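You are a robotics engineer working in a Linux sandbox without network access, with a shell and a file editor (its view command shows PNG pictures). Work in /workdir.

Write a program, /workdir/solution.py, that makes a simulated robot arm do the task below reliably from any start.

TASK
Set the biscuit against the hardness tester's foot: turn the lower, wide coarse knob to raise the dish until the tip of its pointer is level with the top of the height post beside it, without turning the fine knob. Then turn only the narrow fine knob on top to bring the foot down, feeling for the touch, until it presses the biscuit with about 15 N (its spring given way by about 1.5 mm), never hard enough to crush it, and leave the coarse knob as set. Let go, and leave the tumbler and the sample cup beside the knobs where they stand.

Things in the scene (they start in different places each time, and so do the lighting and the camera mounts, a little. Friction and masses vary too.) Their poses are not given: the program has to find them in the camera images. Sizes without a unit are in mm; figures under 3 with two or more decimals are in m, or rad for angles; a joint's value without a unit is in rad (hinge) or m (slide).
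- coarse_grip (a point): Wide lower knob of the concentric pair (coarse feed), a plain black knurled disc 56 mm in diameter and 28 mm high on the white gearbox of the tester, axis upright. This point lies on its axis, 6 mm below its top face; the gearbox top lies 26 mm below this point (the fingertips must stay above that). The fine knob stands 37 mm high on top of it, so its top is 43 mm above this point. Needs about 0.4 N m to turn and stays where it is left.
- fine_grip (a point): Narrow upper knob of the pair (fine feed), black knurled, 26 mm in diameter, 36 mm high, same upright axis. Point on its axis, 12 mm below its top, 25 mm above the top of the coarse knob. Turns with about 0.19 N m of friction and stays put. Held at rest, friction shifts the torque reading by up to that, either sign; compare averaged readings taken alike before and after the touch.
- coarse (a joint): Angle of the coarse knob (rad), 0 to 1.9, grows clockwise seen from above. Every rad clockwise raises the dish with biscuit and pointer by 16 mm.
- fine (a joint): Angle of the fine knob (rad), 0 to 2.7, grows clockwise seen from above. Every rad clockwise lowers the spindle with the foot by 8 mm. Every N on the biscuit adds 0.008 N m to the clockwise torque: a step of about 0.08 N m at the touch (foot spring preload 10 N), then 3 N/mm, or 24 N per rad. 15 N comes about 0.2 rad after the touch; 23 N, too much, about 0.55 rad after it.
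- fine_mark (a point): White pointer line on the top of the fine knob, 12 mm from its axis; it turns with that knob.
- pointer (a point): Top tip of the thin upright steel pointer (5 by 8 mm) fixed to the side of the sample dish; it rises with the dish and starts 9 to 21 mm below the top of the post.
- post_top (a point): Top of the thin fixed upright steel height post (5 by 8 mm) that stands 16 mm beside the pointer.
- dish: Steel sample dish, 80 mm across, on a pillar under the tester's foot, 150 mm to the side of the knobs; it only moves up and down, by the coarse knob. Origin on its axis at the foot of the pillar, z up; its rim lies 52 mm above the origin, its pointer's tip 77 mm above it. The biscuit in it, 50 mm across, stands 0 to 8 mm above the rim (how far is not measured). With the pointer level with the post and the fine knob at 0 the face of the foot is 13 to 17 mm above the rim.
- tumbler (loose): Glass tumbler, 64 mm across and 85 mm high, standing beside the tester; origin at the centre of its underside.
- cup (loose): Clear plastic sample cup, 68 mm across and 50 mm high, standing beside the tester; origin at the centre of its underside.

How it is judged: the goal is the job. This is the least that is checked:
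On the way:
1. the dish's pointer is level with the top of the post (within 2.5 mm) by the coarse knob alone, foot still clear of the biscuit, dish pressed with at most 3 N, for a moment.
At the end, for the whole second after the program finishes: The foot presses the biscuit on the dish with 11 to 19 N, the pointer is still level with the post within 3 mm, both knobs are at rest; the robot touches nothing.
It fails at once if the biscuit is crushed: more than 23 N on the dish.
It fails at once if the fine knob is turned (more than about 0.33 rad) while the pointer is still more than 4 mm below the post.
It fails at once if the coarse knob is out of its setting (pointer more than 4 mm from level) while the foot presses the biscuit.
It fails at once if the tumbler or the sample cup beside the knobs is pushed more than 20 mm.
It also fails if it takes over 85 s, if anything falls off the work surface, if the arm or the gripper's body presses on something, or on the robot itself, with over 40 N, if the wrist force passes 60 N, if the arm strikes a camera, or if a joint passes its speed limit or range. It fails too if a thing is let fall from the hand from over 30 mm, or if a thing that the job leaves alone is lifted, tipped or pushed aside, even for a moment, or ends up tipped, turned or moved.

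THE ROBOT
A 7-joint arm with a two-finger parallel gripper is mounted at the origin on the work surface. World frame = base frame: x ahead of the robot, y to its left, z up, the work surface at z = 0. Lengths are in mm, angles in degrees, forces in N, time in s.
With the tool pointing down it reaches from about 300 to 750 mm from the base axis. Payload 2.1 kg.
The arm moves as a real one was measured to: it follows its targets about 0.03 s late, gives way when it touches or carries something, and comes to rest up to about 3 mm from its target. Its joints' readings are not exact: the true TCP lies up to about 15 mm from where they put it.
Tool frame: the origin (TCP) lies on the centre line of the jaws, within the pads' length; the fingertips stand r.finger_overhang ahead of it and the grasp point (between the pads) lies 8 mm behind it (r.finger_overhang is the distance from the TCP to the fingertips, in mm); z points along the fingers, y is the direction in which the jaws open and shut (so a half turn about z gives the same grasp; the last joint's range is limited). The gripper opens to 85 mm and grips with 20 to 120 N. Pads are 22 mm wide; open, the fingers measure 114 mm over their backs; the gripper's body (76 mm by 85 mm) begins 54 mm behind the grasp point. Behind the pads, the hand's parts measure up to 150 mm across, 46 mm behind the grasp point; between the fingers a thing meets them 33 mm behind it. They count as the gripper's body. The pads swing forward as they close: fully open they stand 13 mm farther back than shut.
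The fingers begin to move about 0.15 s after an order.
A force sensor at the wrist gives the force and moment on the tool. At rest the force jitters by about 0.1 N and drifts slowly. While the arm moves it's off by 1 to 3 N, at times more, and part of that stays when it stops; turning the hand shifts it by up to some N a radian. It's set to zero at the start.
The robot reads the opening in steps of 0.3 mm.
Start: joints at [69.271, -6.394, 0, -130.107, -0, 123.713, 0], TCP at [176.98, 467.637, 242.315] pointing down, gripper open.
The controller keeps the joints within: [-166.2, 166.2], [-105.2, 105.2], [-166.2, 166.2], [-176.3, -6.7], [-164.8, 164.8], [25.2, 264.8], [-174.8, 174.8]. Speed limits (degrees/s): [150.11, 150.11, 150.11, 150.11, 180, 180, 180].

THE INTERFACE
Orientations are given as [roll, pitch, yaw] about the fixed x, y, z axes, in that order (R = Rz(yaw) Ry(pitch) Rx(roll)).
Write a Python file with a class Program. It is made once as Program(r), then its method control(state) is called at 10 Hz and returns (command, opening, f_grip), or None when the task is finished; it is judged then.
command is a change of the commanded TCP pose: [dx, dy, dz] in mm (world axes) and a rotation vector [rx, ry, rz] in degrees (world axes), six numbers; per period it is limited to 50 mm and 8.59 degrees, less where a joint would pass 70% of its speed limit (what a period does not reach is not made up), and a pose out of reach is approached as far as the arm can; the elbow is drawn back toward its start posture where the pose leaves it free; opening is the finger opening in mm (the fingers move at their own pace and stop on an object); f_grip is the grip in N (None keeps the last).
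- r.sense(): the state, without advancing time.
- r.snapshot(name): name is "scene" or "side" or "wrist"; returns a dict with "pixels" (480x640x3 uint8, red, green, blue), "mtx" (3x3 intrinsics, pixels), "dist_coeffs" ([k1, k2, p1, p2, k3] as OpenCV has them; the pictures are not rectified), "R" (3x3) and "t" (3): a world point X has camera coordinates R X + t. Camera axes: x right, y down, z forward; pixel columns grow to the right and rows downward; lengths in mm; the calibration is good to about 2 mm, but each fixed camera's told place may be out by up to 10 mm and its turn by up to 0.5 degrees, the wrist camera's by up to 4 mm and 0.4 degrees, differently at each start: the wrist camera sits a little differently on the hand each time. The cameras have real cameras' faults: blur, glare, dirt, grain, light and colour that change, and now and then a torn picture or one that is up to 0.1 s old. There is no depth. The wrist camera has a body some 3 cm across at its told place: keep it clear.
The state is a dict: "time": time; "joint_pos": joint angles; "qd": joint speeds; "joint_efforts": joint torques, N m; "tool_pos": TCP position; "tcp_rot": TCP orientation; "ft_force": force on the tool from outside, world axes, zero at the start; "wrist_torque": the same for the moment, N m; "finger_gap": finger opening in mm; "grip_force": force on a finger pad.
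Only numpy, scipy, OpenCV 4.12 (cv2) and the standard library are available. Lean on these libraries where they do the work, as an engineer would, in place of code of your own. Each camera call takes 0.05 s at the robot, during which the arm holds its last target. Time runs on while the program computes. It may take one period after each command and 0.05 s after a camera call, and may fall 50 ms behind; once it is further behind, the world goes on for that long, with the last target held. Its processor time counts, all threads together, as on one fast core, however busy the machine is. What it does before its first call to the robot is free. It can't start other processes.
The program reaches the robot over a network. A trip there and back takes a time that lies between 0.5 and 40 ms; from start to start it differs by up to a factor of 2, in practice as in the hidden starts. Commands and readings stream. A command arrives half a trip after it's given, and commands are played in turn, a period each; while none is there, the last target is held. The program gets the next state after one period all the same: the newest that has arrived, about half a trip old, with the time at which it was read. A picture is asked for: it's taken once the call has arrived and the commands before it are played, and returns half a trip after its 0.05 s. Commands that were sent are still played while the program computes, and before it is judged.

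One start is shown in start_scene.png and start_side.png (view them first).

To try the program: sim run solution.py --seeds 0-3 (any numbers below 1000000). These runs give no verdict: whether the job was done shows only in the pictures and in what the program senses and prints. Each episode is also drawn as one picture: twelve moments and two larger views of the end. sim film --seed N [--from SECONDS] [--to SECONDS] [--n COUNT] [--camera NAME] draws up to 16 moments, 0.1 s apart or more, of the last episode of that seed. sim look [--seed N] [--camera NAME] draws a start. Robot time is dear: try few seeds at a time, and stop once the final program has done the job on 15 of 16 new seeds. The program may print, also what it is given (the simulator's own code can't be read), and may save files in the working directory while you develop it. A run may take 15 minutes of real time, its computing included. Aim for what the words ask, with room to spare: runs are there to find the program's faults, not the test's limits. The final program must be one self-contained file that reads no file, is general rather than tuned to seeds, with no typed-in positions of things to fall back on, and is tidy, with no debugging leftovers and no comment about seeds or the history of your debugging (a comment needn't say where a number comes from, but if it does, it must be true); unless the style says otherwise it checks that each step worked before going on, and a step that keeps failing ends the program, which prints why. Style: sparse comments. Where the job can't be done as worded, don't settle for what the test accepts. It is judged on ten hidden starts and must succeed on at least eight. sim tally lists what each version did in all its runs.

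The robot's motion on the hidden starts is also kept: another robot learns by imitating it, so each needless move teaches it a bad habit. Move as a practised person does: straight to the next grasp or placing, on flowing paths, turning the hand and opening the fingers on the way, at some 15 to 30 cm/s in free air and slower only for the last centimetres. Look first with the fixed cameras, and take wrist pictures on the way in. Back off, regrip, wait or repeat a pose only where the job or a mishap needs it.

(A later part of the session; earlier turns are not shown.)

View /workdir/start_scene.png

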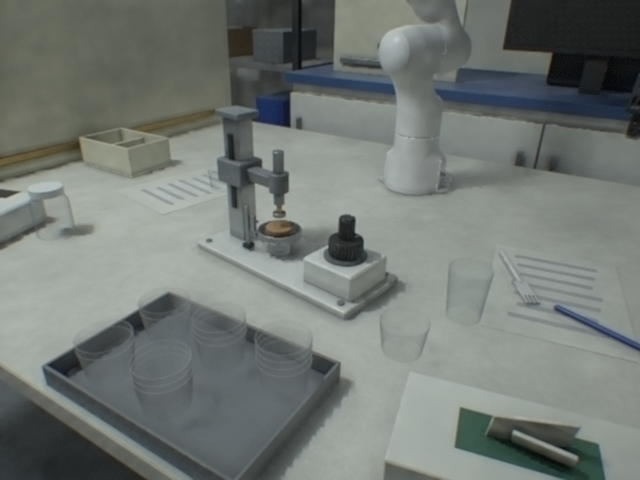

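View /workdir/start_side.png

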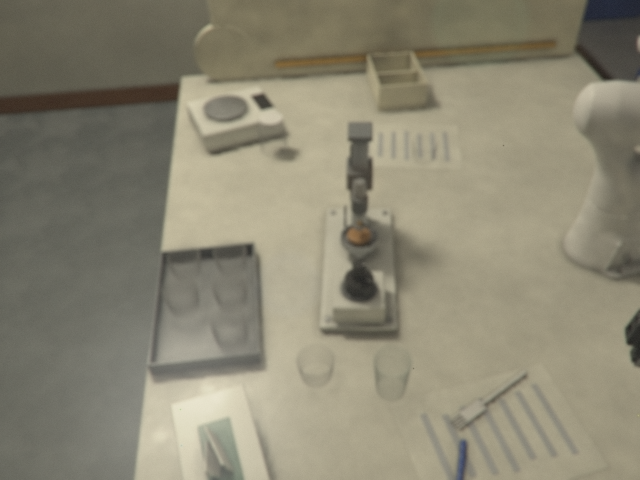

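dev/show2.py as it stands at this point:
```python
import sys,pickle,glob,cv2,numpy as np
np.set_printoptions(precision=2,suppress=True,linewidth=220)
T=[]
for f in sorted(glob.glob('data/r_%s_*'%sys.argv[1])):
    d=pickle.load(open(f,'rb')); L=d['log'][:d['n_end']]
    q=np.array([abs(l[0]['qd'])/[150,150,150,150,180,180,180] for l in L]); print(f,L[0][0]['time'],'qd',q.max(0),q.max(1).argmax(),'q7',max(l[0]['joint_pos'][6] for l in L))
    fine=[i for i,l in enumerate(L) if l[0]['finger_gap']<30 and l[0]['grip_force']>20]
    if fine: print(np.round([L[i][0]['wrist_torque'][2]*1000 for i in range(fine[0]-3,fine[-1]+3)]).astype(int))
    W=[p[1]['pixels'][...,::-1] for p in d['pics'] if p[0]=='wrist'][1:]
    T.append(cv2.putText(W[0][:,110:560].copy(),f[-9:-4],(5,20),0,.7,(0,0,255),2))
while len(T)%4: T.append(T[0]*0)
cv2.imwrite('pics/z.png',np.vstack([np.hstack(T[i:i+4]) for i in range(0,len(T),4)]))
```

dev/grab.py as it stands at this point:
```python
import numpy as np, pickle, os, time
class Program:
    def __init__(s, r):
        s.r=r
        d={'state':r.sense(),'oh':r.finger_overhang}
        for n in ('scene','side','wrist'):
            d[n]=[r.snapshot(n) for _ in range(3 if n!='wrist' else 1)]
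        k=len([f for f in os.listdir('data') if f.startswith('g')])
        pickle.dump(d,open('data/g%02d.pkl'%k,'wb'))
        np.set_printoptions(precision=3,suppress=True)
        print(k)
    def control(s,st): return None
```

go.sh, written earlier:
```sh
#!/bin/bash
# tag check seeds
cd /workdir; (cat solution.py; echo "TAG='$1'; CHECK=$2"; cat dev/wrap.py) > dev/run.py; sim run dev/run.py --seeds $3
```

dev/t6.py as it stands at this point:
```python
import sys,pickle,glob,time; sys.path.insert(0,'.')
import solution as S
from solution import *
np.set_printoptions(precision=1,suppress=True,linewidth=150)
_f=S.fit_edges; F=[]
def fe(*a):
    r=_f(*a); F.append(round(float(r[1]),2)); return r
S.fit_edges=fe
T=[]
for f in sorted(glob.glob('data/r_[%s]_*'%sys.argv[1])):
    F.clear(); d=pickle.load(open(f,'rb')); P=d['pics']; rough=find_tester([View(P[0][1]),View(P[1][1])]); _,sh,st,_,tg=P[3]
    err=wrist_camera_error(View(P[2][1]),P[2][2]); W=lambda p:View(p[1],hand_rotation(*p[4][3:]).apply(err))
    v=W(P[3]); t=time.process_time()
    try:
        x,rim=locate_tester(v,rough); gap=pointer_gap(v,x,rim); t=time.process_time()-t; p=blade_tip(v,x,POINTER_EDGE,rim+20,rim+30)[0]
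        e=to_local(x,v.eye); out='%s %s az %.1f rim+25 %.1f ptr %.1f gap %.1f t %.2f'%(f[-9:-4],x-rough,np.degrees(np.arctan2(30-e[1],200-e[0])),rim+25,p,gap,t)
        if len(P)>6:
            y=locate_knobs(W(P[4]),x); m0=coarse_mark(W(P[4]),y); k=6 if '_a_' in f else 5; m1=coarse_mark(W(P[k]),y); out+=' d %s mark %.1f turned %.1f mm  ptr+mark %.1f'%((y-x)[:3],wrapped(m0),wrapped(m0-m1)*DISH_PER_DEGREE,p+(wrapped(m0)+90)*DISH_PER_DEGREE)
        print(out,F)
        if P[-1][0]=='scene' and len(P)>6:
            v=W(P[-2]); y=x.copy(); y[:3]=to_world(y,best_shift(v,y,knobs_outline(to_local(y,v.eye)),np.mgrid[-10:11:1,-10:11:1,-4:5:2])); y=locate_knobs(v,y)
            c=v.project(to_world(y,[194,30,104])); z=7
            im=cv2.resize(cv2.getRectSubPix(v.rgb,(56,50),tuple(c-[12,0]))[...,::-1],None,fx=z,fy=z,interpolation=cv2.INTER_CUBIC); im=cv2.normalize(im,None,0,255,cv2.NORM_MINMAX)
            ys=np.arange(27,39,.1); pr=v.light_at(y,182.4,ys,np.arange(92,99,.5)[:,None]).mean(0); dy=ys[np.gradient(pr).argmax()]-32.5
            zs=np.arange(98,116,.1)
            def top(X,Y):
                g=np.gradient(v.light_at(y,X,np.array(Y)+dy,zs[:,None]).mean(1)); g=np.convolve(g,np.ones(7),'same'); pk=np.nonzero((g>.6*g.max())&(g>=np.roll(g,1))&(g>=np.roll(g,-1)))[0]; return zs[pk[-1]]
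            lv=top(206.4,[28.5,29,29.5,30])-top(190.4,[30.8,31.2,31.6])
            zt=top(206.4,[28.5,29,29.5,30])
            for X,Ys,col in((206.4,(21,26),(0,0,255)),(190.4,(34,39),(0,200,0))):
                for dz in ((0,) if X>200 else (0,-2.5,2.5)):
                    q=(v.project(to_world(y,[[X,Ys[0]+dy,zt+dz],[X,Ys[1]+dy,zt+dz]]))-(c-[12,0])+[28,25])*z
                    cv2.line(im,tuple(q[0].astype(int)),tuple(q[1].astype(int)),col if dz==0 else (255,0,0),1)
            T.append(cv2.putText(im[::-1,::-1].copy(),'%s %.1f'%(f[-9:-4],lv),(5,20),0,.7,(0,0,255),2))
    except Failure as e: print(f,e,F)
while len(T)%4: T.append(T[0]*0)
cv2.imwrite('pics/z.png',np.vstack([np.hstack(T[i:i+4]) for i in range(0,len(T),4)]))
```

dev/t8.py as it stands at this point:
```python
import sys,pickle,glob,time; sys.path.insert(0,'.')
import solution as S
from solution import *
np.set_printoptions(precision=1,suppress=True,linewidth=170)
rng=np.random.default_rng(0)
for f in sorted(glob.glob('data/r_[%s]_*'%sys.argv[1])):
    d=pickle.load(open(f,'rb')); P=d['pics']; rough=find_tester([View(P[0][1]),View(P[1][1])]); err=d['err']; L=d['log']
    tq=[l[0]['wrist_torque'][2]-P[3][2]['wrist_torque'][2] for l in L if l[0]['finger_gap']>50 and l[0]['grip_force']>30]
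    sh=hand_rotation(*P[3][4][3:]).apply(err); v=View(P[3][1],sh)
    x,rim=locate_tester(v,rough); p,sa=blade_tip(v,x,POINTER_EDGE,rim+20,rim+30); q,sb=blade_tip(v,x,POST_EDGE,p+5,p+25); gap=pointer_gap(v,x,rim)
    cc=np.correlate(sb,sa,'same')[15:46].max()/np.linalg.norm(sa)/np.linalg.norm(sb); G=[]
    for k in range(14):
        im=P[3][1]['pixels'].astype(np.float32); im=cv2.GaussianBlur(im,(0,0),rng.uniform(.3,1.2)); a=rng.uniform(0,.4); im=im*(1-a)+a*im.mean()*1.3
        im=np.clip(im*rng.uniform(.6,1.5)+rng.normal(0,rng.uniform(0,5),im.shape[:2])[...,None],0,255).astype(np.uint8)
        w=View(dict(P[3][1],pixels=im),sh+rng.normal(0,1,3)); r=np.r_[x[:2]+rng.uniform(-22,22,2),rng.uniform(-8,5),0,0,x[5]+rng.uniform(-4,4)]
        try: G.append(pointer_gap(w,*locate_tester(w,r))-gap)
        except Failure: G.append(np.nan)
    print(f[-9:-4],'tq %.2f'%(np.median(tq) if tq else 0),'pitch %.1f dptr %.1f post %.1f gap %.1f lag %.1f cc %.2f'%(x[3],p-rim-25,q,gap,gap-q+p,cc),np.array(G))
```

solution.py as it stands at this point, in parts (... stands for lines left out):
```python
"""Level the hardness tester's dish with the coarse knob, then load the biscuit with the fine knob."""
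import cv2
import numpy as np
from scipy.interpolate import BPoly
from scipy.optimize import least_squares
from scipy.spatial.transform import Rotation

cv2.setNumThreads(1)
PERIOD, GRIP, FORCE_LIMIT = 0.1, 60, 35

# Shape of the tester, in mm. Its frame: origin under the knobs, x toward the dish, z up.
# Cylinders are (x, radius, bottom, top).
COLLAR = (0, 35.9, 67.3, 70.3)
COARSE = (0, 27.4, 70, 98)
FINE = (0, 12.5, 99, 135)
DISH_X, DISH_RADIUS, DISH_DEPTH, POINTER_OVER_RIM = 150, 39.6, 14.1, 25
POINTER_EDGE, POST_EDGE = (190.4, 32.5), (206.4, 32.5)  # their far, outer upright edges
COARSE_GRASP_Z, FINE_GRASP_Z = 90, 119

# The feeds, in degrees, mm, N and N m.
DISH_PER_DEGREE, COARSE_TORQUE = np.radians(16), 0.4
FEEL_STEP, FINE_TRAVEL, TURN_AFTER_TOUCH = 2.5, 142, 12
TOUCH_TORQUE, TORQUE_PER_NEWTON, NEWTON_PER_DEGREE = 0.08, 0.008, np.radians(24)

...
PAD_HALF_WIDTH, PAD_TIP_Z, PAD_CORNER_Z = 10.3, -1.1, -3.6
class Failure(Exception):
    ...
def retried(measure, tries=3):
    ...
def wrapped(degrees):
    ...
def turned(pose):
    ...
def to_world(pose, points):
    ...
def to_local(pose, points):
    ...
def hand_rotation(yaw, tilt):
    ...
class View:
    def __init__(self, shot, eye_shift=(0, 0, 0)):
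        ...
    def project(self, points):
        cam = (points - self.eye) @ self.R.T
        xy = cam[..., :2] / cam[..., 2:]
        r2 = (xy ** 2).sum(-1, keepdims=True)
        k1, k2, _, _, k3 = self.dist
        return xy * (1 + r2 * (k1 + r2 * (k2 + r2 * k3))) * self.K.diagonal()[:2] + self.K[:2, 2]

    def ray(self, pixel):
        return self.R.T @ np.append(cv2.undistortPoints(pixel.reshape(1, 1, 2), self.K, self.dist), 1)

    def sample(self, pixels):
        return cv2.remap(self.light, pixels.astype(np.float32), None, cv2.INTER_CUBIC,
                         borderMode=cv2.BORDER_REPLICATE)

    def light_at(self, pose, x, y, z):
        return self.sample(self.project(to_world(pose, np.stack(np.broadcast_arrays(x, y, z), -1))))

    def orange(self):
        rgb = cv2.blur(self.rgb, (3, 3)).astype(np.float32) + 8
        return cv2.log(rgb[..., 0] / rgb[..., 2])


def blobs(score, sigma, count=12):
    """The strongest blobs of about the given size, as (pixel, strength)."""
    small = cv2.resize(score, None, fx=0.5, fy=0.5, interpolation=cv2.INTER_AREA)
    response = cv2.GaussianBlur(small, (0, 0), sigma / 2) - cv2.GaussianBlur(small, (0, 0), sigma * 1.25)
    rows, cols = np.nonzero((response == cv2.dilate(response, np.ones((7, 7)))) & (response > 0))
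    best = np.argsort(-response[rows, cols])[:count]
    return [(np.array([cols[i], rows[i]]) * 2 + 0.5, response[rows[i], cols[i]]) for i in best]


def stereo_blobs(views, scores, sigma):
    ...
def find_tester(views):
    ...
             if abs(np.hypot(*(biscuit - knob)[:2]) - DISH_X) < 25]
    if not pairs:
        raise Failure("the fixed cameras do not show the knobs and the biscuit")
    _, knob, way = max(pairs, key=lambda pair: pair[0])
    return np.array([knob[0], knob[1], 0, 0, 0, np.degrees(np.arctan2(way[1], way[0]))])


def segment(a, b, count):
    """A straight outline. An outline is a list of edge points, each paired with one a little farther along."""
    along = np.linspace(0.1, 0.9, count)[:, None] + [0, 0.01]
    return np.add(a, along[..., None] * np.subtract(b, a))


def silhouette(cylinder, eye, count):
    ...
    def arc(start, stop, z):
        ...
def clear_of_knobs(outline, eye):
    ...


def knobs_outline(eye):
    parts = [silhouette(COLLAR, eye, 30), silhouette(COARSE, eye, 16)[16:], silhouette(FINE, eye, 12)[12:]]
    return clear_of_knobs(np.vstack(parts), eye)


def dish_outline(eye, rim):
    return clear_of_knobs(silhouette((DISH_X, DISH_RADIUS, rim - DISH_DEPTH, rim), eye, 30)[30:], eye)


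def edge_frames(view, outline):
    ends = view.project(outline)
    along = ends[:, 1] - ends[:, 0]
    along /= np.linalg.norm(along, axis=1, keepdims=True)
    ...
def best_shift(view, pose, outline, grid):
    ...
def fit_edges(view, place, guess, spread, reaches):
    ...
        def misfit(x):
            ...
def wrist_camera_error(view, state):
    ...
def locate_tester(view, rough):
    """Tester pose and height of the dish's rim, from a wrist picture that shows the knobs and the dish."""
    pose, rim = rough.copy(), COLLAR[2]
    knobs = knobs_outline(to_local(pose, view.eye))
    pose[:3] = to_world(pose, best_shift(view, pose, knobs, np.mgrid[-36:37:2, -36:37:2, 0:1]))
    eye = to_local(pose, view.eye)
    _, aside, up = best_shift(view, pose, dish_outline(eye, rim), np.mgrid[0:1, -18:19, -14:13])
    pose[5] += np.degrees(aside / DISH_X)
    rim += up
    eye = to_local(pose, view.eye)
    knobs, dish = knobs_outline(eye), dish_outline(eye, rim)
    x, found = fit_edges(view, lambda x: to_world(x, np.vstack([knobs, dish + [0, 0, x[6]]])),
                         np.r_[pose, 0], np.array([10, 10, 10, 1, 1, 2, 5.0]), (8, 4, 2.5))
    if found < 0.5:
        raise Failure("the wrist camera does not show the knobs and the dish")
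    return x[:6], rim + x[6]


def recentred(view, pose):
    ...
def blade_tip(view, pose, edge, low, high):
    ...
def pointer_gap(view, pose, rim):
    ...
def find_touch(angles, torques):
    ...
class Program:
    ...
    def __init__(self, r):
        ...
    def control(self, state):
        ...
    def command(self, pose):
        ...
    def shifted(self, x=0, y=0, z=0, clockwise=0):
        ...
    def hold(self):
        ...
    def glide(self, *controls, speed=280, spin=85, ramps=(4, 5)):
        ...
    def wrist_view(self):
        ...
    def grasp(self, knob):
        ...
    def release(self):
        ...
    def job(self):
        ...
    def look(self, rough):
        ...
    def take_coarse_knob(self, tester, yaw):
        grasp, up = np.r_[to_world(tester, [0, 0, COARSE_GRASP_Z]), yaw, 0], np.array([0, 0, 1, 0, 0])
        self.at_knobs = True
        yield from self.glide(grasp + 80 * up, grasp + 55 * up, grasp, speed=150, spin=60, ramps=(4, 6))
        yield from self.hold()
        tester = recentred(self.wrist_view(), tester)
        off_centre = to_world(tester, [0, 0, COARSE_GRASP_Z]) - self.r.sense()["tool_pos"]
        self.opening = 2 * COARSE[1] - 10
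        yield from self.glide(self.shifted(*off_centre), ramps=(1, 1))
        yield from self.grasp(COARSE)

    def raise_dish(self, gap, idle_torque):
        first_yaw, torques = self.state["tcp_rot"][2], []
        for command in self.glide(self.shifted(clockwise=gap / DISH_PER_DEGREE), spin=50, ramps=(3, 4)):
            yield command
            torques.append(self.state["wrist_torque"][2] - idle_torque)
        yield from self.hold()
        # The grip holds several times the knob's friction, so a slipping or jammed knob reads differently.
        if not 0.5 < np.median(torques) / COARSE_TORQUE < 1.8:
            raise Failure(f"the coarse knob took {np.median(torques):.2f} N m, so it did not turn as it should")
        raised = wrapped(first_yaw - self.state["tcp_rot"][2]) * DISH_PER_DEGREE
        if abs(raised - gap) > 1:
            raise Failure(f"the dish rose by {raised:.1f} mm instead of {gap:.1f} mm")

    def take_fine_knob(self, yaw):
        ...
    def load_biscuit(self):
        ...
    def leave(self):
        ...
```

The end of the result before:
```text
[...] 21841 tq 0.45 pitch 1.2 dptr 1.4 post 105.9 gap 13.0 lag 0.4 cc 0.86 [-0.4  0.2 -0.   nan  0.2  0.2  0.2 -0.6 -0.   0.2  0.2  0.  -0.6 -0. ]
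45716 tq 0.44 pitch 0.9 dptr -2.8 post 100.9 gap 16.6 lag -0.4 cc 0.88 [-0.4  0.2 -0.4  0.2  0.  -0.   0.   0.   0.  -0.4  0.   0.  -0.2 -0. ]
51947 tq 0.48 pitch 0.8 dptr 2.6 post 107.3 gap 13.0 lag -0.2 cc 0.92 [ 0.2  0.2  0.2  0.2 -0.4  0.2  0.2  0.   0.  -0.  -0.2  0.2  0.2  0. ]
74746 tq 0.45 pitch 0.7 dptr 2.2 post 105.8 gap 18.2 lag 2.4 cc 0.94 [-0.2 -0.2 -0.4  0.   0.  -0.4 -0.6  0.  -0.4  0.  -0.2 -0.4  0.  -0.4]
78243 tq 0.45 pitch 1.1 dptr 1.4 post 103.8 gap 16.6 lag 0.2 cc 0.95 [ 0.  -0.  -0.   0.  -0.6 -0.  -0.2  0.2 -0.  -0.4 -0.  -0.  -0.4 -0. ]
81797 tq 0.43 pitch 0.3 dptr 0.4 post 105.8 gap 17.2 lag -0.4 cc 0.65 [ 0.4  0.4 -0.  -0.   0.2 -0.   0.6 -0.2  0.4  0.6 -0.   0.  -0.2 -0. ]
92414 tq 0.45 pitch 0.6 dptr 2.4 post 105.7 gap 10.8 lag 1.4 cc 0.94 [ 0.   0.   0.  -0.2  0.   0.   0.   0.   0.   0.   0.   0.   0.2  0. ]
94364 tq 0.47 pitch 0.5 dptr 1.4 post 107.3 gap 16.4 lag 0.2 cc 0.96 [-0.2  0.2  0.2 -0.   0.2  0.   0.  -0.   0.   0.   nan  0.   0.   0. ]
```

```bash
cd /workdir; python3 - <<'E'
s=open('solution.py').read()
s=s.replace('''        self.opening = 2 * COARSE[1] - 10
        yield from self.glide(self.shifted(*off_centre), ramps=(1, 1))
''','''        yield self.command(self.shifted(*off_centre))
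''')
s=s.replace("# The grip holds several times the knob's friction, so a slipping or jammed knob reads differently.","# A knob that follows the hand takes its usual torque; a slack grip takes less, a jammed knob more.")
s=s.replace('''def dish_outline(eye, rim):
    return clear_of_knobs(silhouette((DISH_X, DISH_RADIUS, rim - DISH_DEPTH, rim), eye, 30)[30:], eye)''','''def dish_outline(eye, rim):
    """Only the sides and the far rim: the near wall may be as bright as the base plate."""
    return clear_of_knobs(silhouette((DISH_X, DISH_RADIUS, rim - DISH_DEPTH, rim), eye, 30)[30:], eye)''')
open('solution.py','w').write(s)
s=open('dev/t6.py').read()
a=s.index("        if len(P)>6:"); b=s.index("        print(out,F)")
s=(s[:a]+s[b:]).replace("locate_knobs","recentred").replace(" and len(P)>6","").replace("'%s %.1f'%(f[-9:-4],lv)","f[-9:-4]").replace("(56,50),tuple(c-[12,0])","(56,50),tuple(c-[12,0])")
open('dev/t6.py','w').write(s)
E
dev/go.sh e 1 200-211 | grep -v drawn; python3 dev/t6.py e; cp pics/z.png pics/lv.png; python3 dev/show2.py e
```

View /workdir/pics/lv.png

```text
seed 200: ran (17.91 s)
  peaks (forces smoothed over 0.04 s; joint_speed as a share of its limit): {'wrist_N': 14.99, 'joint_speed': 0.68}
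  printed:
    Dish raised by 16.4 mm; biscuit pressed with about 14.6 N
    end at 14.1
seed 201: ran (15.81 s)
  peaks (forces smoothed over 0.04 s; joint_speed as a share of its limit): {'wrist_N': 14.9, 'joint_speed': 0.73}
  printed:
    Dish raised by 13.4 mm; biscuit pressed with about 15.0 N
    end at 12.2
seed 202: ran (15.71 s)
  peaks (forces smoothed over 0.04 s; joint_speed as a share of its limit): {'wrist_N': 15.81, 'joint_speed': 0.73}
  printed:
    Dish raised by 12.8 mm; biscuit pressed with about 15.8 N
    end at 12.1
seed 203: stopped at 0.32 s: the program stopped with an error, or used up its computing time (0.32 s)
  peaks (forces smoothed over 0.04 s; joint_speed as a share of its limit): {'wrist_N': 0.02, 'joint_speed': 0.0}
  printed:
    Traceback (most recent call last):
      File "/workdir/dev/run.py", line 473, in control
        if s.extra is not None: s.state=st; c=next(s.extra,None)
                                              ~~~~^^^^^^^^^^^^^^
      File "/workdir/dev/run.py", line 480, in check
        p=find_tester([View(s.pics[0][1]),View(s.pics[1][1])])
      File "/workdir/dev/run.py", line 123, in find_tester
        raise Failure("the fixed cameras do not show the knobs and the biscuit")
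    program.Failure: the fixed cameras do not show the knobs and the biscuit
    Stopped: the fixed cameras do not show the knobs and the biscuit
    end at 0.0
seed 204: ran (16.47 s)
  peaks (forces smoothed over 0.04 s; joint_speed as a share of its limit): {'wrist_N': 12.86, 'joint_speed': 0.71}
  printed:
    Dish raised by 15.4 mm; biscuit pressed with about 15.4 N
    end at 13.0
seed 205: ran (16.17 s)
  peaks (forces smoothed over 0.04 s; joint_speed as a share of its limit): {'wrist_N': 14.57, 'joint_speed': 0.73}
  printed:
    Dish raised by 18.4 mm; biscuit pressed with about 15.0 N
    end at 12.8
seed 206: ran (15.37 s)
  peaks (forces smoothed over 0.04 s; joint_speed as a share of its limit): {'wrist_N': 13.21, 'joint_speed': 0.73}
  printed:
    Dish raised by 13.6 mm; biscuit pressed with about 15.5 N
    end at 12.0
seed 207: ran (15.11 s)
  peaks (forces smoothed over 0.04 s; joint_speed as a share of its limit): {'wrist_N': 14.14, 'joint_speed': 0.73}
  printed:
    Dish raised by 18.4 mm; biscuit pressed with about 15.6 N
    end at 11.7
seed 208: stopped at 0.33 s: the program stopped with an error, or used up its computing time (0.33 s)
  peaks (forces smoothed over 0.04 s; joint_speed as a share of its limit): {'wrist_N': 0.02, 'joint_speed': 0.0}
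  printed:
    Traceback (most recent call last):
      File "/workdir/dev/run.py", line 473, in control
        if s.extra is not None: s.state=st; c=next(s.extra,None)
                                              ~~~~^^^^^^^^^^^^^^
      File "/workdir/dev/run.py", line 480, in check
        p=find_tester([View(s.pics[0][1]),View(s.pics[1][1])])
      File "/workdir/dev/run.py", line 123, in find_tester
        raise Failure("the fixed cameras do not show the knobs and the biscuit")
    program.Failure: the fixed cameras do not show the knobs and the biscuit
    Stopped: the fixed cameras do not show the knobs and the biscuit
    end at 0.0
seed 209: ran (17.47 s)
  peaks (forces smoothed over 0.04 s; joint_speed as a share of its limit): {'wrist_N': 16.6, 'joint_speed': 0.65}
  printed:
    Dish raised by 14.8 mm; biscuit pressed with about 16.6 N
    end at 13.9
seed 210: ran (16.51 s)
  peaks (forces smoothed over 0.04 s; joint_speed as a share of its limit): {'wrist_N': 15.75, 'joint_speed': 0.73}
  printed:
    Dish raised by 15.2 mm; biscuit pressed with about 13.4 N
    end at 12.8
seed 211: ran (16.57 s)
  peaks (forces smoothed over 0.04 s; joint_speed as a share of its limit): {'wrist_N': 14.52, 'joint_speed': 0.74}
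  printed:
    Dish raised by 16.4 mm; biscuit pressed with about 16.1 N
    end at 12.9
12 run
22326 [  0.  -14.9  -2.7   1.4   0.   -0.9] az 7.3 rim+25 86.9 ptr 87.7 gap 18.4 t 0.07 [1.0, 0.78]
42238 [ 7.5  2.6 -1.9  0.6  0.   0.8] az 9.5 rim+25 87.5 ptr 89.3 gap 15.2 t 0.08 [0.98, 0.82]
42857 [  2.2 -10.3  -1.7   1.3  -0.2   0.8] az 7.3 rim+25 89.7 ptr 90.5 gap 13.6 t 0.06 [0.86, 0.85]
54874 [ 4.3  0.6 -2.4  0.3 -0.1  3.3] az 7.4 rim+25 92.7 ptr 93.5 gap 12.8 t 0.09 [1.0, 0.85]
68137 [ 7.8 -2.9 -2.4 -0.1  0.1  1.6] az 9.2 rim+25 86.9 ptr 89.9 gap 16.4 t 0.06 [0.8, 0.75]
69488 [16.6  1.9 -2.7  1.1  0.2  1.1] az 9.9 rim+25 90.7 ptr 93.5 gap 16.2 t 0.07 [0.89, 0.68]
81022 [14.4  4.9 -2.2  0.3  0.2 -0.9] az 11.0 rim+25 87.8 ptr 89.6 gap 15.4 t 0.09 [0.98, 0.85]
83256 [11.6 -7.7 -1.8  1.6 -0.1  0. ] az 9.1 rim+25 86.1 ptr 85.7 gap 18.4 t 0.09 [1.0, 0.88]
83837 [ 5.8 -2.7 -3.1  0.   0.8  1. ] az 9.0 rim+25 91.5 ptr 89.3 gap 14.8 t 0.09 [1.0, 0.79]
98908 [11.  -1.1 -1.9  0.8  0.1  1.1] az 9.3 rim+25 91.8 ptr 93.2 gap 13.6 t 0.08 [0.89, 0.87]
data/r_e_22326.pkl 0.0 qd [0.27 0.25 0.09 0.27 0.4  0.24 0.58] 31 q7 124.09205558034795
[  9  15   9  16   6 213 208 205 213 210 206 202 209 216 220 205 283 305 319 323 326 330 331  33  11]
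data/r_e_42238.pkl 0.0 qd [0.24 0.25 0.08 0.3  0.38 0.23 0.55] 32 q7 118.05259993268976
[ 20  16  15  21  40 228 206 219 205 218 208 217 221 222 212 217 220 211 218 228 216 219 223 226 204 215 217 207 203 296 294 302 315 320 322 318  19  -7]
data/r_e_42857.pkl 0.0 qd [0.23 0.26 0.09 0.32 0.36 0.22 0.53] 33 q7 115.37947092744243
[ -8  -1 -10 -11  -8 176 174 176 177 185 184 172 190 185 181 181 185 195 184 180 197 197 189 187 283 280 287 294 307 304 296   0  -8]
data/r_e_54874.pkl 0.0 qd [0.27 0.25 0.09 0.27 0.41 0.21 0.56] 32 q7 117.40817013112962
[ 15   7  -2   9  -1 198 203 209 205 211 208 202 197 199 208 205 201 210 206 214 202 210 208 197 223 297 304 311 327 333 326 322   4  13]
data/r_e_68137.pkl 0.0 qd [0.23 0.29 0.08 0.36 0.27 0.28 0.53] 34 q7 128.78224450385468
[ -1  -1  -4  -4 -19 190 185 186 184 195 180 183 196 197 195 204 196 205 197 194 199 201 192 185 197 204 208 209 197 208 207 206 208 197 200 209 204 209 241 291 292 295 333 323 319 318  -2   9]
data/r_e_69488.pkl 0.0 qd [0.26 0.24 0.1  0.27 0.41 0.2  0.55] 33 q7 116.8882317269568
[-13  -5 -16  26  -4 189 187 186 191 182 188 187 179 184 191 177 171 197 192 185 194 195 187 189 189 193 191 195 277 293 295 309 320 310 309   3 -16]
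data/r_e_81022.pkl 0.0 qd [0.23 0.27 0.08 0.32 0.28 0.27 0.53] 34 q7 128.57932287791246
[  4   2   4   7 -13 189 198 190 196 193 198 199 190 207 204 200 202 196 206 199 191 194 197 199 200 200 196 199 248 284 305 311 313 322 311 312   0   8]
data/r_e_83256.pkl 0.0 qd [0.25 0.29 0.09 0.35 0.31 0.26 0.53] 35 q7 123.21124485337677
[  3  13  19  56  20 199 204 210 230 211 210 213 222 203 223 211 228 215 220 214 215 212 227 297 308 311 321 341 325 324   8  27]
data/r_e_83837.pkl 0.0 qd [0.23 0.27 0.08 0.33 0.26 0.28 0.52] 36 q7 133.7849210777917
[-53 -61 -55 -24 -50 145 146 146 147 152 149 150 146 140 149 139 144 135 158 142 157 158 145 159 158 150 151 157 149 159 156 158 180 161 173 193 244 268 272 285 291 290 289 -23 -25]
data/r_e_98908.pkl 0.0 qd [0.24 0.27 0.08 0.33 0.32 0.25 0.53] 35 q7 121.33416657431505
[ 17   9  19  39 -16 193 207 216 218 213 215 210 219 220 214 229 233 229 219 217 309 310 327 325 351 346 353  40  23]
```

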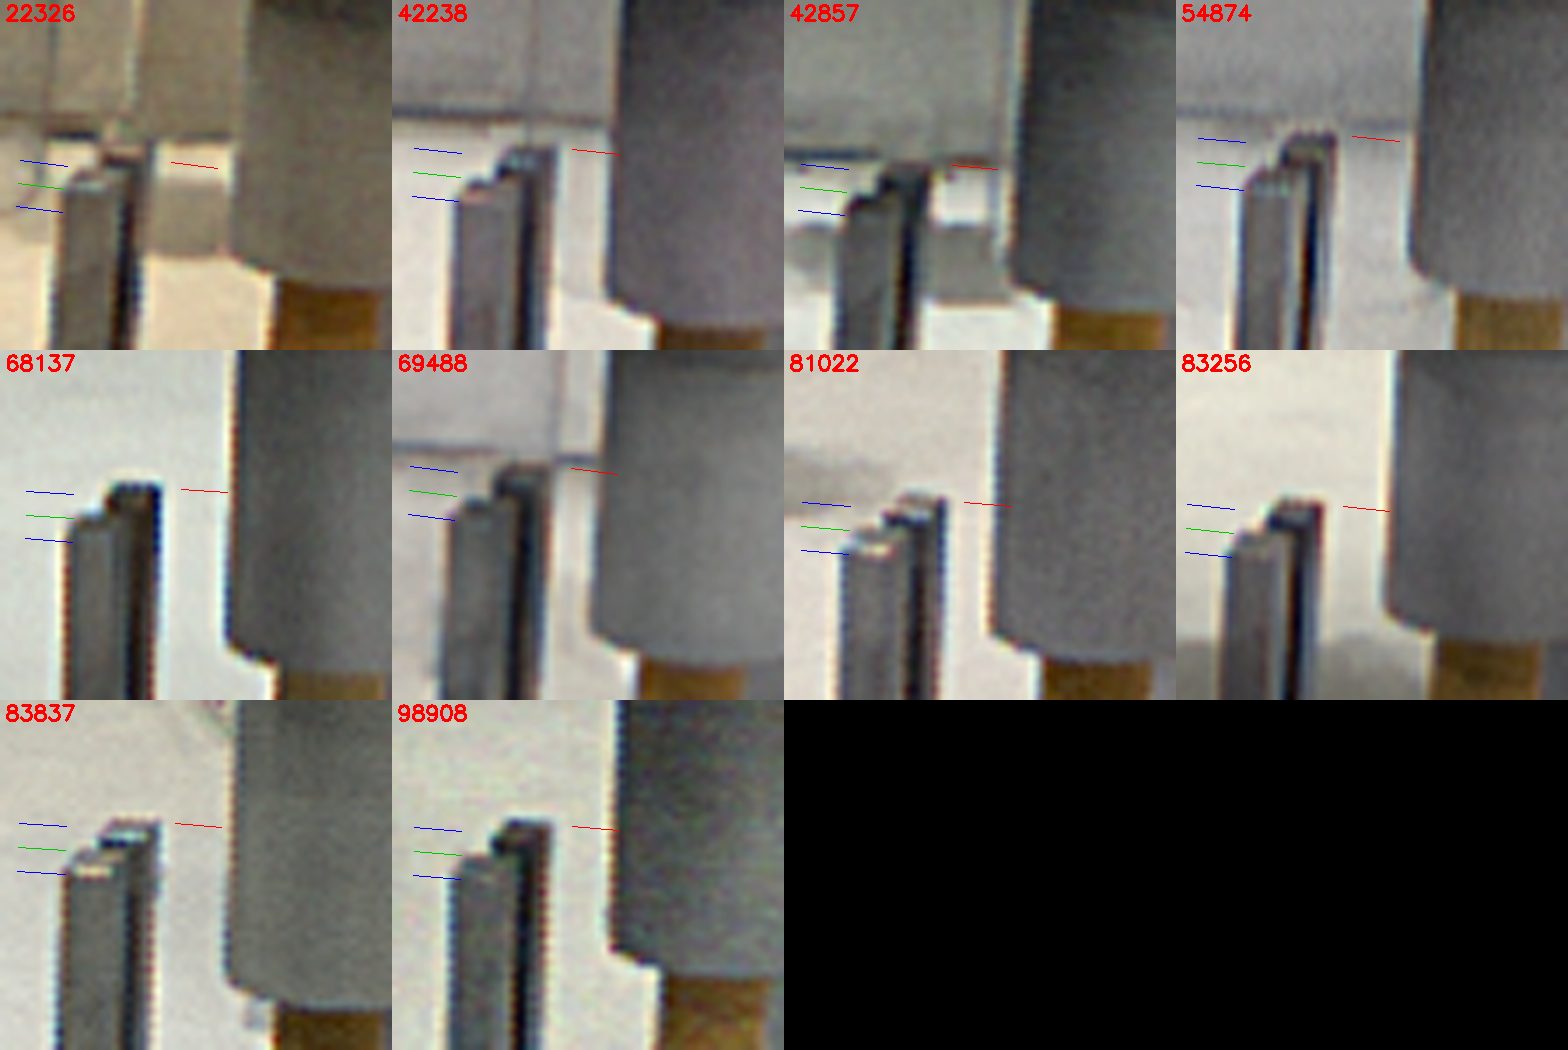

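```bash
cd /workdir; sim run dev/grab.py --seeds 203 | tail -2; sim run dev/grab.py --seeds 208 | tail -2; cat > dev/t9.py <<'E'
import sys,pickle,glob,time; sys.path.insert(0,'.')
from solution import *
np.set_printoptions(precision=1,suppress=True,linewidth=170)
T=[]
for f in('data/g12.pkl','data/g13.pkl'):
    d=pickle.load(open(f,'rb')); V=[View(d[n][0]) for n in('scene','side')]; row=[]
    print(stereo_blobs(V,[-v.light for v in V],8),stereo_blobs(V,[v.orange() for v in V],5))
    for v in V:
        im=v.rgb[...,::-1].copy()
        for sc,sg,c in((-v.light,8,(0,0,255)),(v.orange(),5,(255,0,0))):
            for i,(p,s) in enumerate(blobs(sc,sg)): cv2.circle(im,tuple(p.astype(int)),6,c,1); cv2.putText(im,str(i),tuple(p.astype(int)+6),0,.4,c)
        row.append(im)
    T.append(np.hstack(row))
cv2.imwrite('pics/z.png',np.vstack(T))
E
python3 dev/t9.py
```

View /workdir/pics/z.png

```text
    12
1 run
    13
1 run
[(array([ 496.4, -284.3,  131.8]), np.float32(0.08777348)), (array([837.3, -74.1,  32.2]), np.float32(0.051258005)), (array([825.1, -10.5,  83.4]), np.float32(0.043671727))] [(array([ 517.4, -166.7,   42.2]), np.float32(0.031634506)), (array([ 197.4, -712.2,  112.2]), np.float32(0.014115575))]
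[(array([769.9, 194.4,  31.4]), np.float32(0.09493024)), (array([585.8,  72.8,  77.6]), np.float32(0.18358758)), (array([ 596.4, -181.3,  152.8]), np.float32(0.110799335))] [(array([ 140.1, -786. ,   83.6]), np.float32(0.012046973)), (array([ 219.1, -702.2,  117.2]), np.float32(0.011970452))]
```

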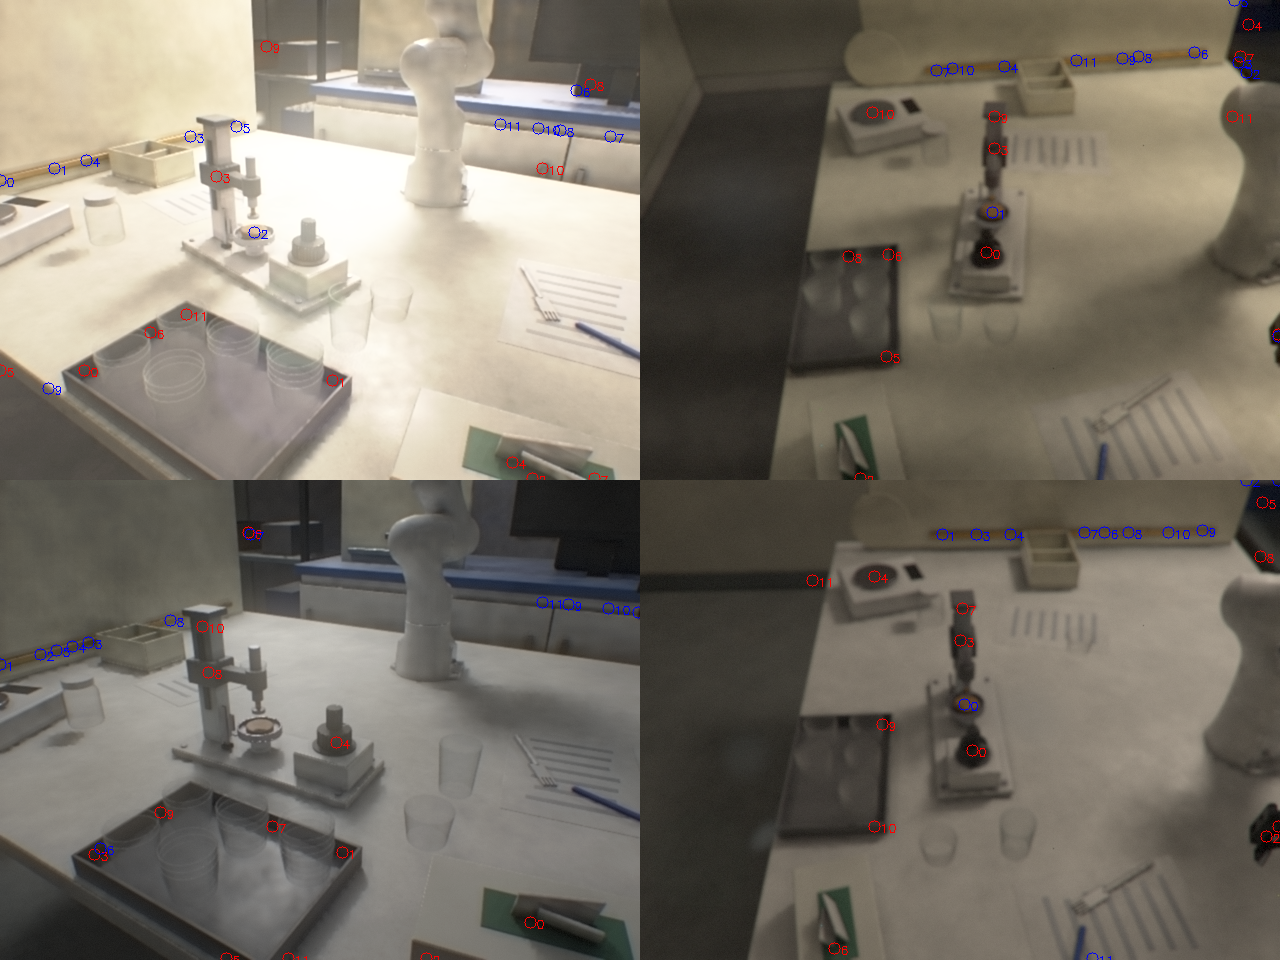

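```bash
cd /workdir; python3 - <<'E'
s=open('solution.py').read()
a=s.index("def blobs("); b=s.index("def segment(")
s=s[:a]+'''def blobs(view, score, sigma, height):
    """Round patches of a high score, taken to lie at the given height and within reach, as (xy, strength)."""
    small = cv2.resize(score, None, fx=0.5, fy=0.5, interpolation=cv2.INTER_AREA)
    smooth = cv2.GaussianBlur(small, (0, 0), sigma / 2)
    xx, yy, xy = (cv2.Sobel(smooth, -1, *order) for order in ((2, 0), (0, 2), (1, 1)))
    # The weaker of the two curvatures, which is small on lines and edges.
    response = -(xx + yy + np.hypot(xx - yy, 2 * xy)) * sigma ** 2 / 32
    rows, cols = np.nonzero((response == cv2.dilate(response, np.ones((7, 7)))) & (response > 0.005))
    rays = view.rays(np.c_[cols, rows] * 2 + 0.5)
    points = (view.eye + rays * (height - view.eye[2]) / rays[:, 2:])[:, :2]
    return [(point, strength) for point, strength in zip(points, response[rows, cols])
            if 280 < np.hypot(*point) < 800]


def find_tester(views):
    """Rough tester pose from a black knob with an orange biscuit beside it. One view is enough; two add up."""
    pairs = []
    for view in views:
        biscuits = blobs(view, view.orange(), 7, BISCUIT_Z)
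        pairs += [(dark * orange, knob, biscuit - knob)
                  for knob, dark in blobs(view, -view.light, 11, KNOBS_Z) for biscuit, orange in biscuits
                  if abs(np.hypot(*(biscuit - knob)) - DISH_X) < 25]
    if pairs:
        strength, knob, way = map(np.array, zip(*pairs))
        alike = (cdist(knob, knob) < 50) & (cdist(way, way) < 35)
        weights = alike[(alike @ strength).argmax()] * strength
        if weights.sum() > 0.002:
            x, y = weights @ way
            return np.r_[weights @ knob / weights.sum(), 0, 0, 0, np.degrees(np.arctan2(y, x))]
    raise Failure("the fixed cameras do not show the knobs and the biscuit")


'''+s[b:]
s=s.replace('''    def ray(self, pixel):
        return self.R.T @ np.append(cv2.undistortPoints(pixel.reshape(1, 1, 2), self.K, self.dist), 1)
''','''    def rays(self, pixels):
        xy = cv2.undistortPoints(pixels[:, None], self.K, self.dist)[:, 0] if len(pixels) else pixels
        return np.c_[xy, np.ones(len(xy))] @ self.R
''')
s=s.replace("from scipy.spatial.transform","from scipy.spatial.distance import cdist\nfrom scipy.spatial.transform")
s=s.replace("COARSE_GRASP_Z, FINE_GRASP_Z = 90, 119","KNOBS_Z, BISCUIT_Z = 82, 64  # roughly, their middles as the fixed cameras see them\nCOARSE_GRASP_Z, FINE_GRASP_Z = 90, 119")
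open('solution.py','w').write(s)
E
cat > dev/t10.py <<'E'
import sys,pickle,glob,time; sys.path[:0]=['.','dev']
import solution as S, v1
from solution import *
np.set_printoptions(precision=1,suppress=True,linewidth=190)
def margin(V):
    pairs=[]
    for view in V:
        B=blobs(view,view.orange(),7,BISCUIT_Z)
        pairs+=[(a*b,k,q-k) for k,a in blobs(view,-view.light,11,KNOBS_Z) for q,b in B if abs(np.hypot(*(q-k))-150)<25]
    if not pairs: return 0,0
    s,k,w=map(np.array,zip(*pairs)); al=(cdist(k,k)<50)&(cdist(w,w)<35); t=al@s; i=t.argmax(); return t[i],max(t[~al[i]],default=0)
E=[]
for f in sorted(glob.glob('data/r_*'))+['data/g12.pkl','data/g13.pkl']:
    d=pickle.load(open(f,'rb'))
    if 'pics' in d:
        P=d['pics']; sh=[P[0][1],P[1][1]]; x=locate_tester(View(P[3][1],hand_rotation(*P[3][4][3:]).apply(d['err'])),v1.find_tester([v1.View(s) for s in sh]))[0]
    else: sh=[d['scene'][0],d['side'][0]]; x=np.zeros(6)
    V=[View(s) for s in sh]; o=f[-9:-4]; row=[]
    for vs in(V,V[:1],V[1:]):
        t=time.process_time()
        try: e=(find_tester(vs)-x)[[0,1,5]]
        except Failure: e=np.full(3,np.nan)
        if vs is V: o+=' t %.2f'%(time.process_time()-t)
        row.append(e); o+=' | %-20s %.4f %.4f'%(e,*margin(vs))
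    print(o)
    if x.any(): E.append(row)
E=np.array(E); print(np.nanmedian(E,0),np.nanstd(E,0))
E
python3 dev/t10.py
```

```text
39509 t 0.03 | [ 5.4  6.4 -1.9]     0.0772 0.0053 | [29.7 11.5 -3.4]     0.0234 0.0053 | [-5.2  4.3 -1.3]     0.0538 0.0015
64245 t 0.03 | [-4.4 14.2 -2.1]     0.0801 0.0033 | [-6.2  3.5 -4. ]     0.0317 0.0033 | [-3.3 21.2 -0.8]     0.0484 0.0009
34635 t 0.02 | [-1.9 13.2 -1.5]     0.0605 0.0050 | [ 4.1  6.7 -3.7]     0.0173 0.0037 | [-4.3 15.8 -0.6]     0.0431 0.0023
52209 t 0.03 | [-1.8 10.9 -0.9]     0.0554 0.0053 | [ 8.6  7.4 -1.4]     0.0168 0.0053 | [-6.4 12.5 -0.7]     0.0386 0.0011
66004 t 0.03 | [ 2.   1.4 -3.2]     0.0529 0.0045 | [34.3 14.  -7.5]     0.0136 0.0045 | [-9.2 -3.  -1.8]     0.0393 0.0017
70941 t 0.02 | [ 3.3 22.9 -1.9]     0.0706 0.0074 | [ 5.4 11.7 -2.4]     0.0280 0.0021 | [ 1.9 30.3 -1.6]     0.0427 0.0074
76955 t 0.03 | [-0.3 15.  -2.1]     0.0582 0.0041 | [ 6.9 12.5 -7. ]     0.0231 0.0015 | [-5.  16.6  1.3]     0.0351 0.0041
79041 t 0.03 | [-1.9  8.7 -1. ]     0.0693 0.0038 | [11.2  9.3  0.2]     0.0222 0.0038 | [-8.1  8.3 -1.6]     0.0471 0.0010
87696 t 0.02 | [12.4 23.  -0.6]     0.0769 0.0085 | [16.4 23.5  0.3]     0.0249 0.0085 | [10.4 22.7 -1. ]     0.0520 0.0008
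92450 t 0.03 | [ 3.2 10.1 -1.8]     0.0830 0.0035 | [10.9  4.6 -2.8]     0.0335 0.0035 | [-2.1 13.9 -1.1]     0.0494 0.0006
21841 t 0.03 | [ 1.9  9.6 -2.2]     0.0383 0.0027 | [  83.3 -176.6  278.6] 0.0027 0.0009 | [ 1.9  9.6 -2.2]     0.0383 0.0008
45716 t 0.02 | [ 2.2 -4.3 -2.5]     0.0462 0.0029 | [ 7.8  1.7 -3.5]     0.0255 0.0029 | [ -4.6 -11.6  -1.3]  0.0208 0.0011
51947 t 0.03 | [-7.2  9.5 -1.7]     0.0678 0.0030 | [ 5.   6.2 -2.9]     0.0179 0.0030 | [-11.6  10.7  -1.3]  0.0498 0.0011
74746 t 0.04 | [ 6.6 14.1 -2.6]     0.0397 0.0044 | [24.2 20.  -5.3]     0.0158 0.0029 | [-4.9 10.2 -0.9]     0.0240 0.0044
78243 t 0.04 | [-1.7 14.2 -4.6]     0.0618 0.0033 | [19.1 17.2 -9.3]     0.0214 0.0033 | [-12.7  12.6  -2. ]  0.0404 0.0019
81797 t 0.03 | [-2.8  3.3  0.2]     0.0674 0.0021 | [-5.2 -0.8  1.4]     0.0255 0.0021 | [-1.4  5.8 -0.5]     0.0418 0.0002
92414 t 0.03 | [ 4.7  9.2 -2.7]     0.0772 0.0035 | [20.3  9.  -5.4]     0.0269 0.0035 | [-3.7  9.4 -1.2]     0.0503 0.0022
94364 t 0.02 | [-11.2  -0.9  -2.9]  0.0581 0.0036 | [-9.1 -6.4 -5.2]     0.0307 0.0020 | [-13.6   5.3  -0.2]  0.0274 0.0036
22326 t 0.03 | [-3.4 12.8 -1.1]     0.0597 0.0045 | [-7.2  1.8 -2.9]     0.0265 0.0020 | [-0.3 21.6  0.3]     0.0332 0.0045
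42238 t 0.03 | [ 0.9  6.  -1.6]     0.0632 0.0068 | [13.2  6.2 -2.6]     0.0237 0.0068 | [-6.5  5.9 -1. ]     0.0395 0.0008
42857 t 0.02 | [ 0.8 19.5 -2.2]     0.0627 0.0071 | [10.4 17.2 -5.9]     0.0243 0.0071 | [-5.3 21.   0. ]     0.0384 0.0019
54874 t 0.03 | [ 1.6 14.6 -3.8]     0.0704 0.0107 | [10.5 10.1 -4.2]     0.0216 0.0023 | [-2.3 16.6 -3.6]     0.0487 0.0107
68137 t 0.03 | [-0.2 23.2 -0.8]     0.0574 0.0064 | [ 7.1  8.9 -2.2]     0.0225 0.0047 | [-5.  32.4  0.1]     0.0349 0.0064
69488 t 0.02 | [-10.5  11.7  -1.8]  0.0668 0.0050 | [-0.3 11.  -2.8]     0.0210 0.0035 | [-15.2  12.   -1.3]  0.0458 0.0022
81022 t 0.02 | [-2.3 12.8  0.3]     0.0779 0.0018 | [15.5  9.8 -1.1]     0.0278 0.0013 | [-12.2  14.5   1. ]  0.0501 0.0018
83256 t 0.02 | [-5.6  9.8 -1.6]     0.0485 0.0034 | [-4.9 -4.7 -1.9]     0.0292 0.0013 | [-6.7 31.9 -1.2]     0.0192 0.0034
83837 t 0.02 | [-10.1  -2.4  -0.6]  0.0546 0.0020 | [-18.8  -9.4  -1.3]  0.0120 0.0018 | [-7.7 -0.4 -0.4]     0.0426 0.0020
98908 t 0.03 | [-2.3 11.5 -3.1]     0.0625 0.0065 | [ 8.1 20.6 -6. ]     0.0269 0.0065 | [-10.1   4.7  -0.9]  0.0356 0.0013
a/g12 t 0.03 | [ 555.3   17.5 -101.9] 0.0537 0.0059 | [ 594.6   18.2 -107.5] 0.0035 0.0020 | [ 552.5   17.4 -101.5] 0.0502 0.0041
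a/g13 t 0.02 | [586.4  79.8 -87.4]  0.0361 0.0049 | [ 602.7   80.  -100.2] 0.0049 0.0021 | [586.4  79.8 -87.4]  0.0361 0.0015
[[-1.  11.2 -1.8]
 [ 8.3  8.9 -2.9]
 [-5.1 12.2 -1. ]] [[ 5.2  6.9  1.1]
 [18.2 35.2 52.4]
 [ 5.3 10.   1. ]]
```

```bash
cd /workdir; sed -i 's/KNOBS_Z, BISCUIT_Z = 82, 64 /KNOBS_Z, BISCUIT_Z = 76, 55 /; s/weights.sum() > 0.002/weights.sum() > 0.008/; s/-36:37:2, -36:37:2/-44:45:2, -44:45:2/; s/-18:19, -14:13/-22:23, -14:13/' solution.py; python3 dev/t10.py | tail -6; sed -i 's/uniform(-22,22,2)/uniform(-30,30,2)/; s/uniform(-4,4)/uniform(-6,6)/; s/rough=find_tester/rough=S.find_tester/' dev/t8.py; python3 dev/t8.py abde
```

```text
a/g13 t 0.02 | [586.   74.1 -87.5]  0.0361 0.0021 | [nan nan nan]        0.0021 0.0018 | [586.   74.1 -87.5]  0.0361 0.0015
[[-4.7  4.7 -2.4]
 [-1.5  2.7 -4.7]
 [-5.9  6.  -1.1]] [[ 5.3  7.1  1.2]
 [11.7  8.   2.4]
 [ 5.3  9.9  1. ]]
39509 tq 0.45 pitch 1.5 dptr 1.2 post 107.1 gap 17.4 lag 0.4 cc 0.95 [ 0.  -0.   0.   0.   0.   0.   0.  -0.   0.   0.  -0.2  0.   0.   0. ]
64245 tq 0.44 pitch 1.2 dptr -0.4 post 104.5 gap 13.8 lag -0.2 cc 0.97 [ 0.  0.  0.  0.  0.  0.  0.  0. -0.  0.  0.  0.  0.  0.]
34635 tq 0.43 pitch 0.8 dptr 1.4 post 106.9 gap 19.0 lag 0.0 cc 0.91 [ 0.2 -0.  -0.  -0.  -0.6 -0.  -0.  -0.  -0.  -0.   0.2  0.6 -0.  -0. ]
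52209 tq 0.45 pitch 1.1 dptr 1.8 post 106.0 gap 17.0 lag 0.4 cc 0.95 [ 0.   0.   nan  0.   0.   0.  -0.2 -0.2 -0.2  0.   0.   0.   0.   0. ]
66004 tq 0.45 pitch 0.3 dptr 2.4 post 105.1 gap 15.8 lag -0.2 cc 0.91 [ 0.   0.2  0.   0.2  0.   0.   0.   0.2 -0.2  0.   0.   0.   0.   0. ]
70941 tq 0.00 pitch 0.6 dptr 0.8 post 106.7 gap 13.2 lag 0.2 cc 0.89 [ 0.   0.   0.6  0.   0.   0.2  0.   0.  -0.   0.   0.   0.   0.   0. ]
76955 tq 0.45 pitch 1.0 dptr 0.8 post 103.6 gap 10.8 lag -0.2 cc 0.94 [-0.2 -0.2 -0.2  0.   0.  -0.2  0.  -0.2  0.   0.   0.   0.   0.   0. ]
79041 tq 0.46 pitch 0.7 dptr 0.8 post 105.8 gap 17.8 lag -0.4 cc 0.95 [ 0.   0.   0.   0.   0.   0.   0.   0.   0.   0.   0.  -0.   0.2  0. ]
87696 tq 0.00 pitch 0.5 dptr 1.2 post 104.2 gap 17.6 lag 0.8 cc 0.85 [ nan -0.2 -0.2 -0.2 -0.2 -0.2 -1.  -0.  -0.2 -0.2 -0.2 -0.  -0.2 -0. ]
92450 tq 0.39 pitch 0.6 dptr 0.2 post 103.9 gap 18.4 lag 0.0 cc 0.90 [-0.8  0.2  0.2  0.2  0.2  0.2  0.2  0.2  0.2  0.2  0.6 -0.6  0.2  0.2]
21841 tq 0.45 pitch 1.1 dptr 1.6 post 106.3 gap 13.0 lag 0.4 cc 0.86 [-0.4  0.2  0.2  nan -0.   0.2  0.2 -0.6 -0.6  0.2  0.   0.  -0.6 -0. ]
45716 tq 0.44 pitch 0.9 dptr -2.6 post 101.0 gap 16.6 lag -0.2 cc 0.88 [-0.6  0.2  0.   0.2  0.   0.   0.   0.   0.   0.   0.   0.   0.  -0. ]
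51947 tq 0.48 pitch 0.9 dptr 2.8 post 107.4 gap 13.0 lag 0.0 cc 0.93 [ 0.2  0.2  0.2  0.2 -0.2  0.2  0.2  0.   0.   0.2 -0.2  0.2  0.2  0. ]
74746 tq 0.45 pitch 0.7 dptr 2.0 post 105.5 gap 18.2 lag 2.2 cc 0.94 [-0.2 -0.2 -0.4 -0.2 -0.6 -0.4 -0.6 -0.  -0.   0.  -0.2 -0.2  0.  -0.2]
78243 tq 0.45 pitch 1.1 dptr 1.4 post 103.8 gap 16.6 lag 0.2 cc 0.96 [-0.   0.  -0.   0.  -0.6 -0.  -0.2  0.   0.  -0.  -0.  -0.  -0.4 -0. ]
81797 tq 0.43 pitch 0.1 dptr 0.6 post 105.8 gap 17.2 lag -0.4 cc 0.65 [ 0.6  0.4 -0.   0.   0.2 -0.   0.6 -0.2  0.6  0.6 -0.   0.  -0.2  0. ]
92414 tq 0.45 pitch -0.0 dptr 2.8 post 105.9 gap 10.8 lag 1.4 cc 0.94 [ 0.   0.   0.  -0.2  0.   0.   0.   0.   0.   0.2  0.   0.   0.   0. ]
94364 tq 0.47 pitch 0.5 dptr 1.2 post 107.5 gap 16.4 lag 0.2 cc 0.96 [-0.2  0.2  0.2 -0.   0.2  0.   0.   0.2  0.   0.   0.   0.  -0.  -0. ]
22326 tq 0.45 pitch 1.4 dptr 1.2 post 106.2 gap 18.6 lag 0.4 cc 0.87 [-0.2 -0.2 -0.2 -0.2 -0.2 -1.  -0.2 -0.2 -0.2 -0.2 -0.2 -0.2 -0.2 -0.2]
42238 tq 0.45 pitch 0.6 dptr 1.8 post 104.0 gap 15.2 lag 0.4 cc 0.95 [-0.   0.   0.   0.  -0.2  0.   0.   0.   0.  -0.2  0.   0.  -0.  -0.2]
42857 tq 0.45 pitch 1.3 dptr 1.0 post 104.8 gap 13.4 lag -0.2 cc 0.95 [-0.  -0.  -0.2 -0.2 -0.2  0.4 -0.2  0.2 -0.  -0.2  0.   0.2 -0.2 -0. ]
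54874 tq 0.45 pitch 0.4 dptr 0.6 post 105.8 gap 12.8 lag 0.2 cc 0.87 [ 0.  -0.2 -0.2  0.  -0.2 -0.  -0.2  0.   0.6  0.   0.   0.   0.   0. ]
68137 tq 0.42 pitch -0.2 dptr 3.0 post 105.3 gap 16.4 lag 1.0 cc 0.96 [-0.   0.   0.   0.  -0.  -0.2  0.  -0.2  0.  -0.4  0.   0.   0.  -0. ]
69488 tq 0.45 pitch 0.4 dptr 2.8 post 109.7 gap 16.4 lag 0.8 cc 0.92 [-0.2 -0.2 -0.2 -0.6 -0.2 -0.2 -0.2 -0.4  0.  -0.2 -0.2 -0.2 -0.2 -0.2]
81022 tq 0.45 pitch 0.5 dptr 1.8 post 104.0 gap 15.4 lag 0.8 cc 0.92 [ 0.  -0.  -0.  -0.  -0.  -0.  -0.  -0.  -0.  -0.  -0.  -0.2  0.  -0. ]
83256 tq 0.43 pitch 1.6 dptr -0.6 post 104.8 gap 18.4 lag -0.8 cc 0.89 [ 0.4  0.4  0.6 -0.2 -0.  -0.  -0.2  0.4 -0.  -0.2  0.4  0.6  0.2 -0.2]
83837 tq 0.44 pitch 0.1 dptr -2.2 post 106.3 gap 14.8 lag -2.8 cc 0.86 [ 0.6 -0.   0.  -0.4  0.2 -0.   0.   0.2 -0.   0.   0.2  0.   0.6 -0. ]
98908 tq 0.46 pitch 0.7 dptr 1.6 post 107.0 gap 13.8 lag 0.4 cc 0.93 [-0.2 -0.2 -0.2 -0.2 -0.2 -0.2 -0.2 -0.6 -0.2 -0.2 -0.2 -0.2 -0.2 -0.4]
```

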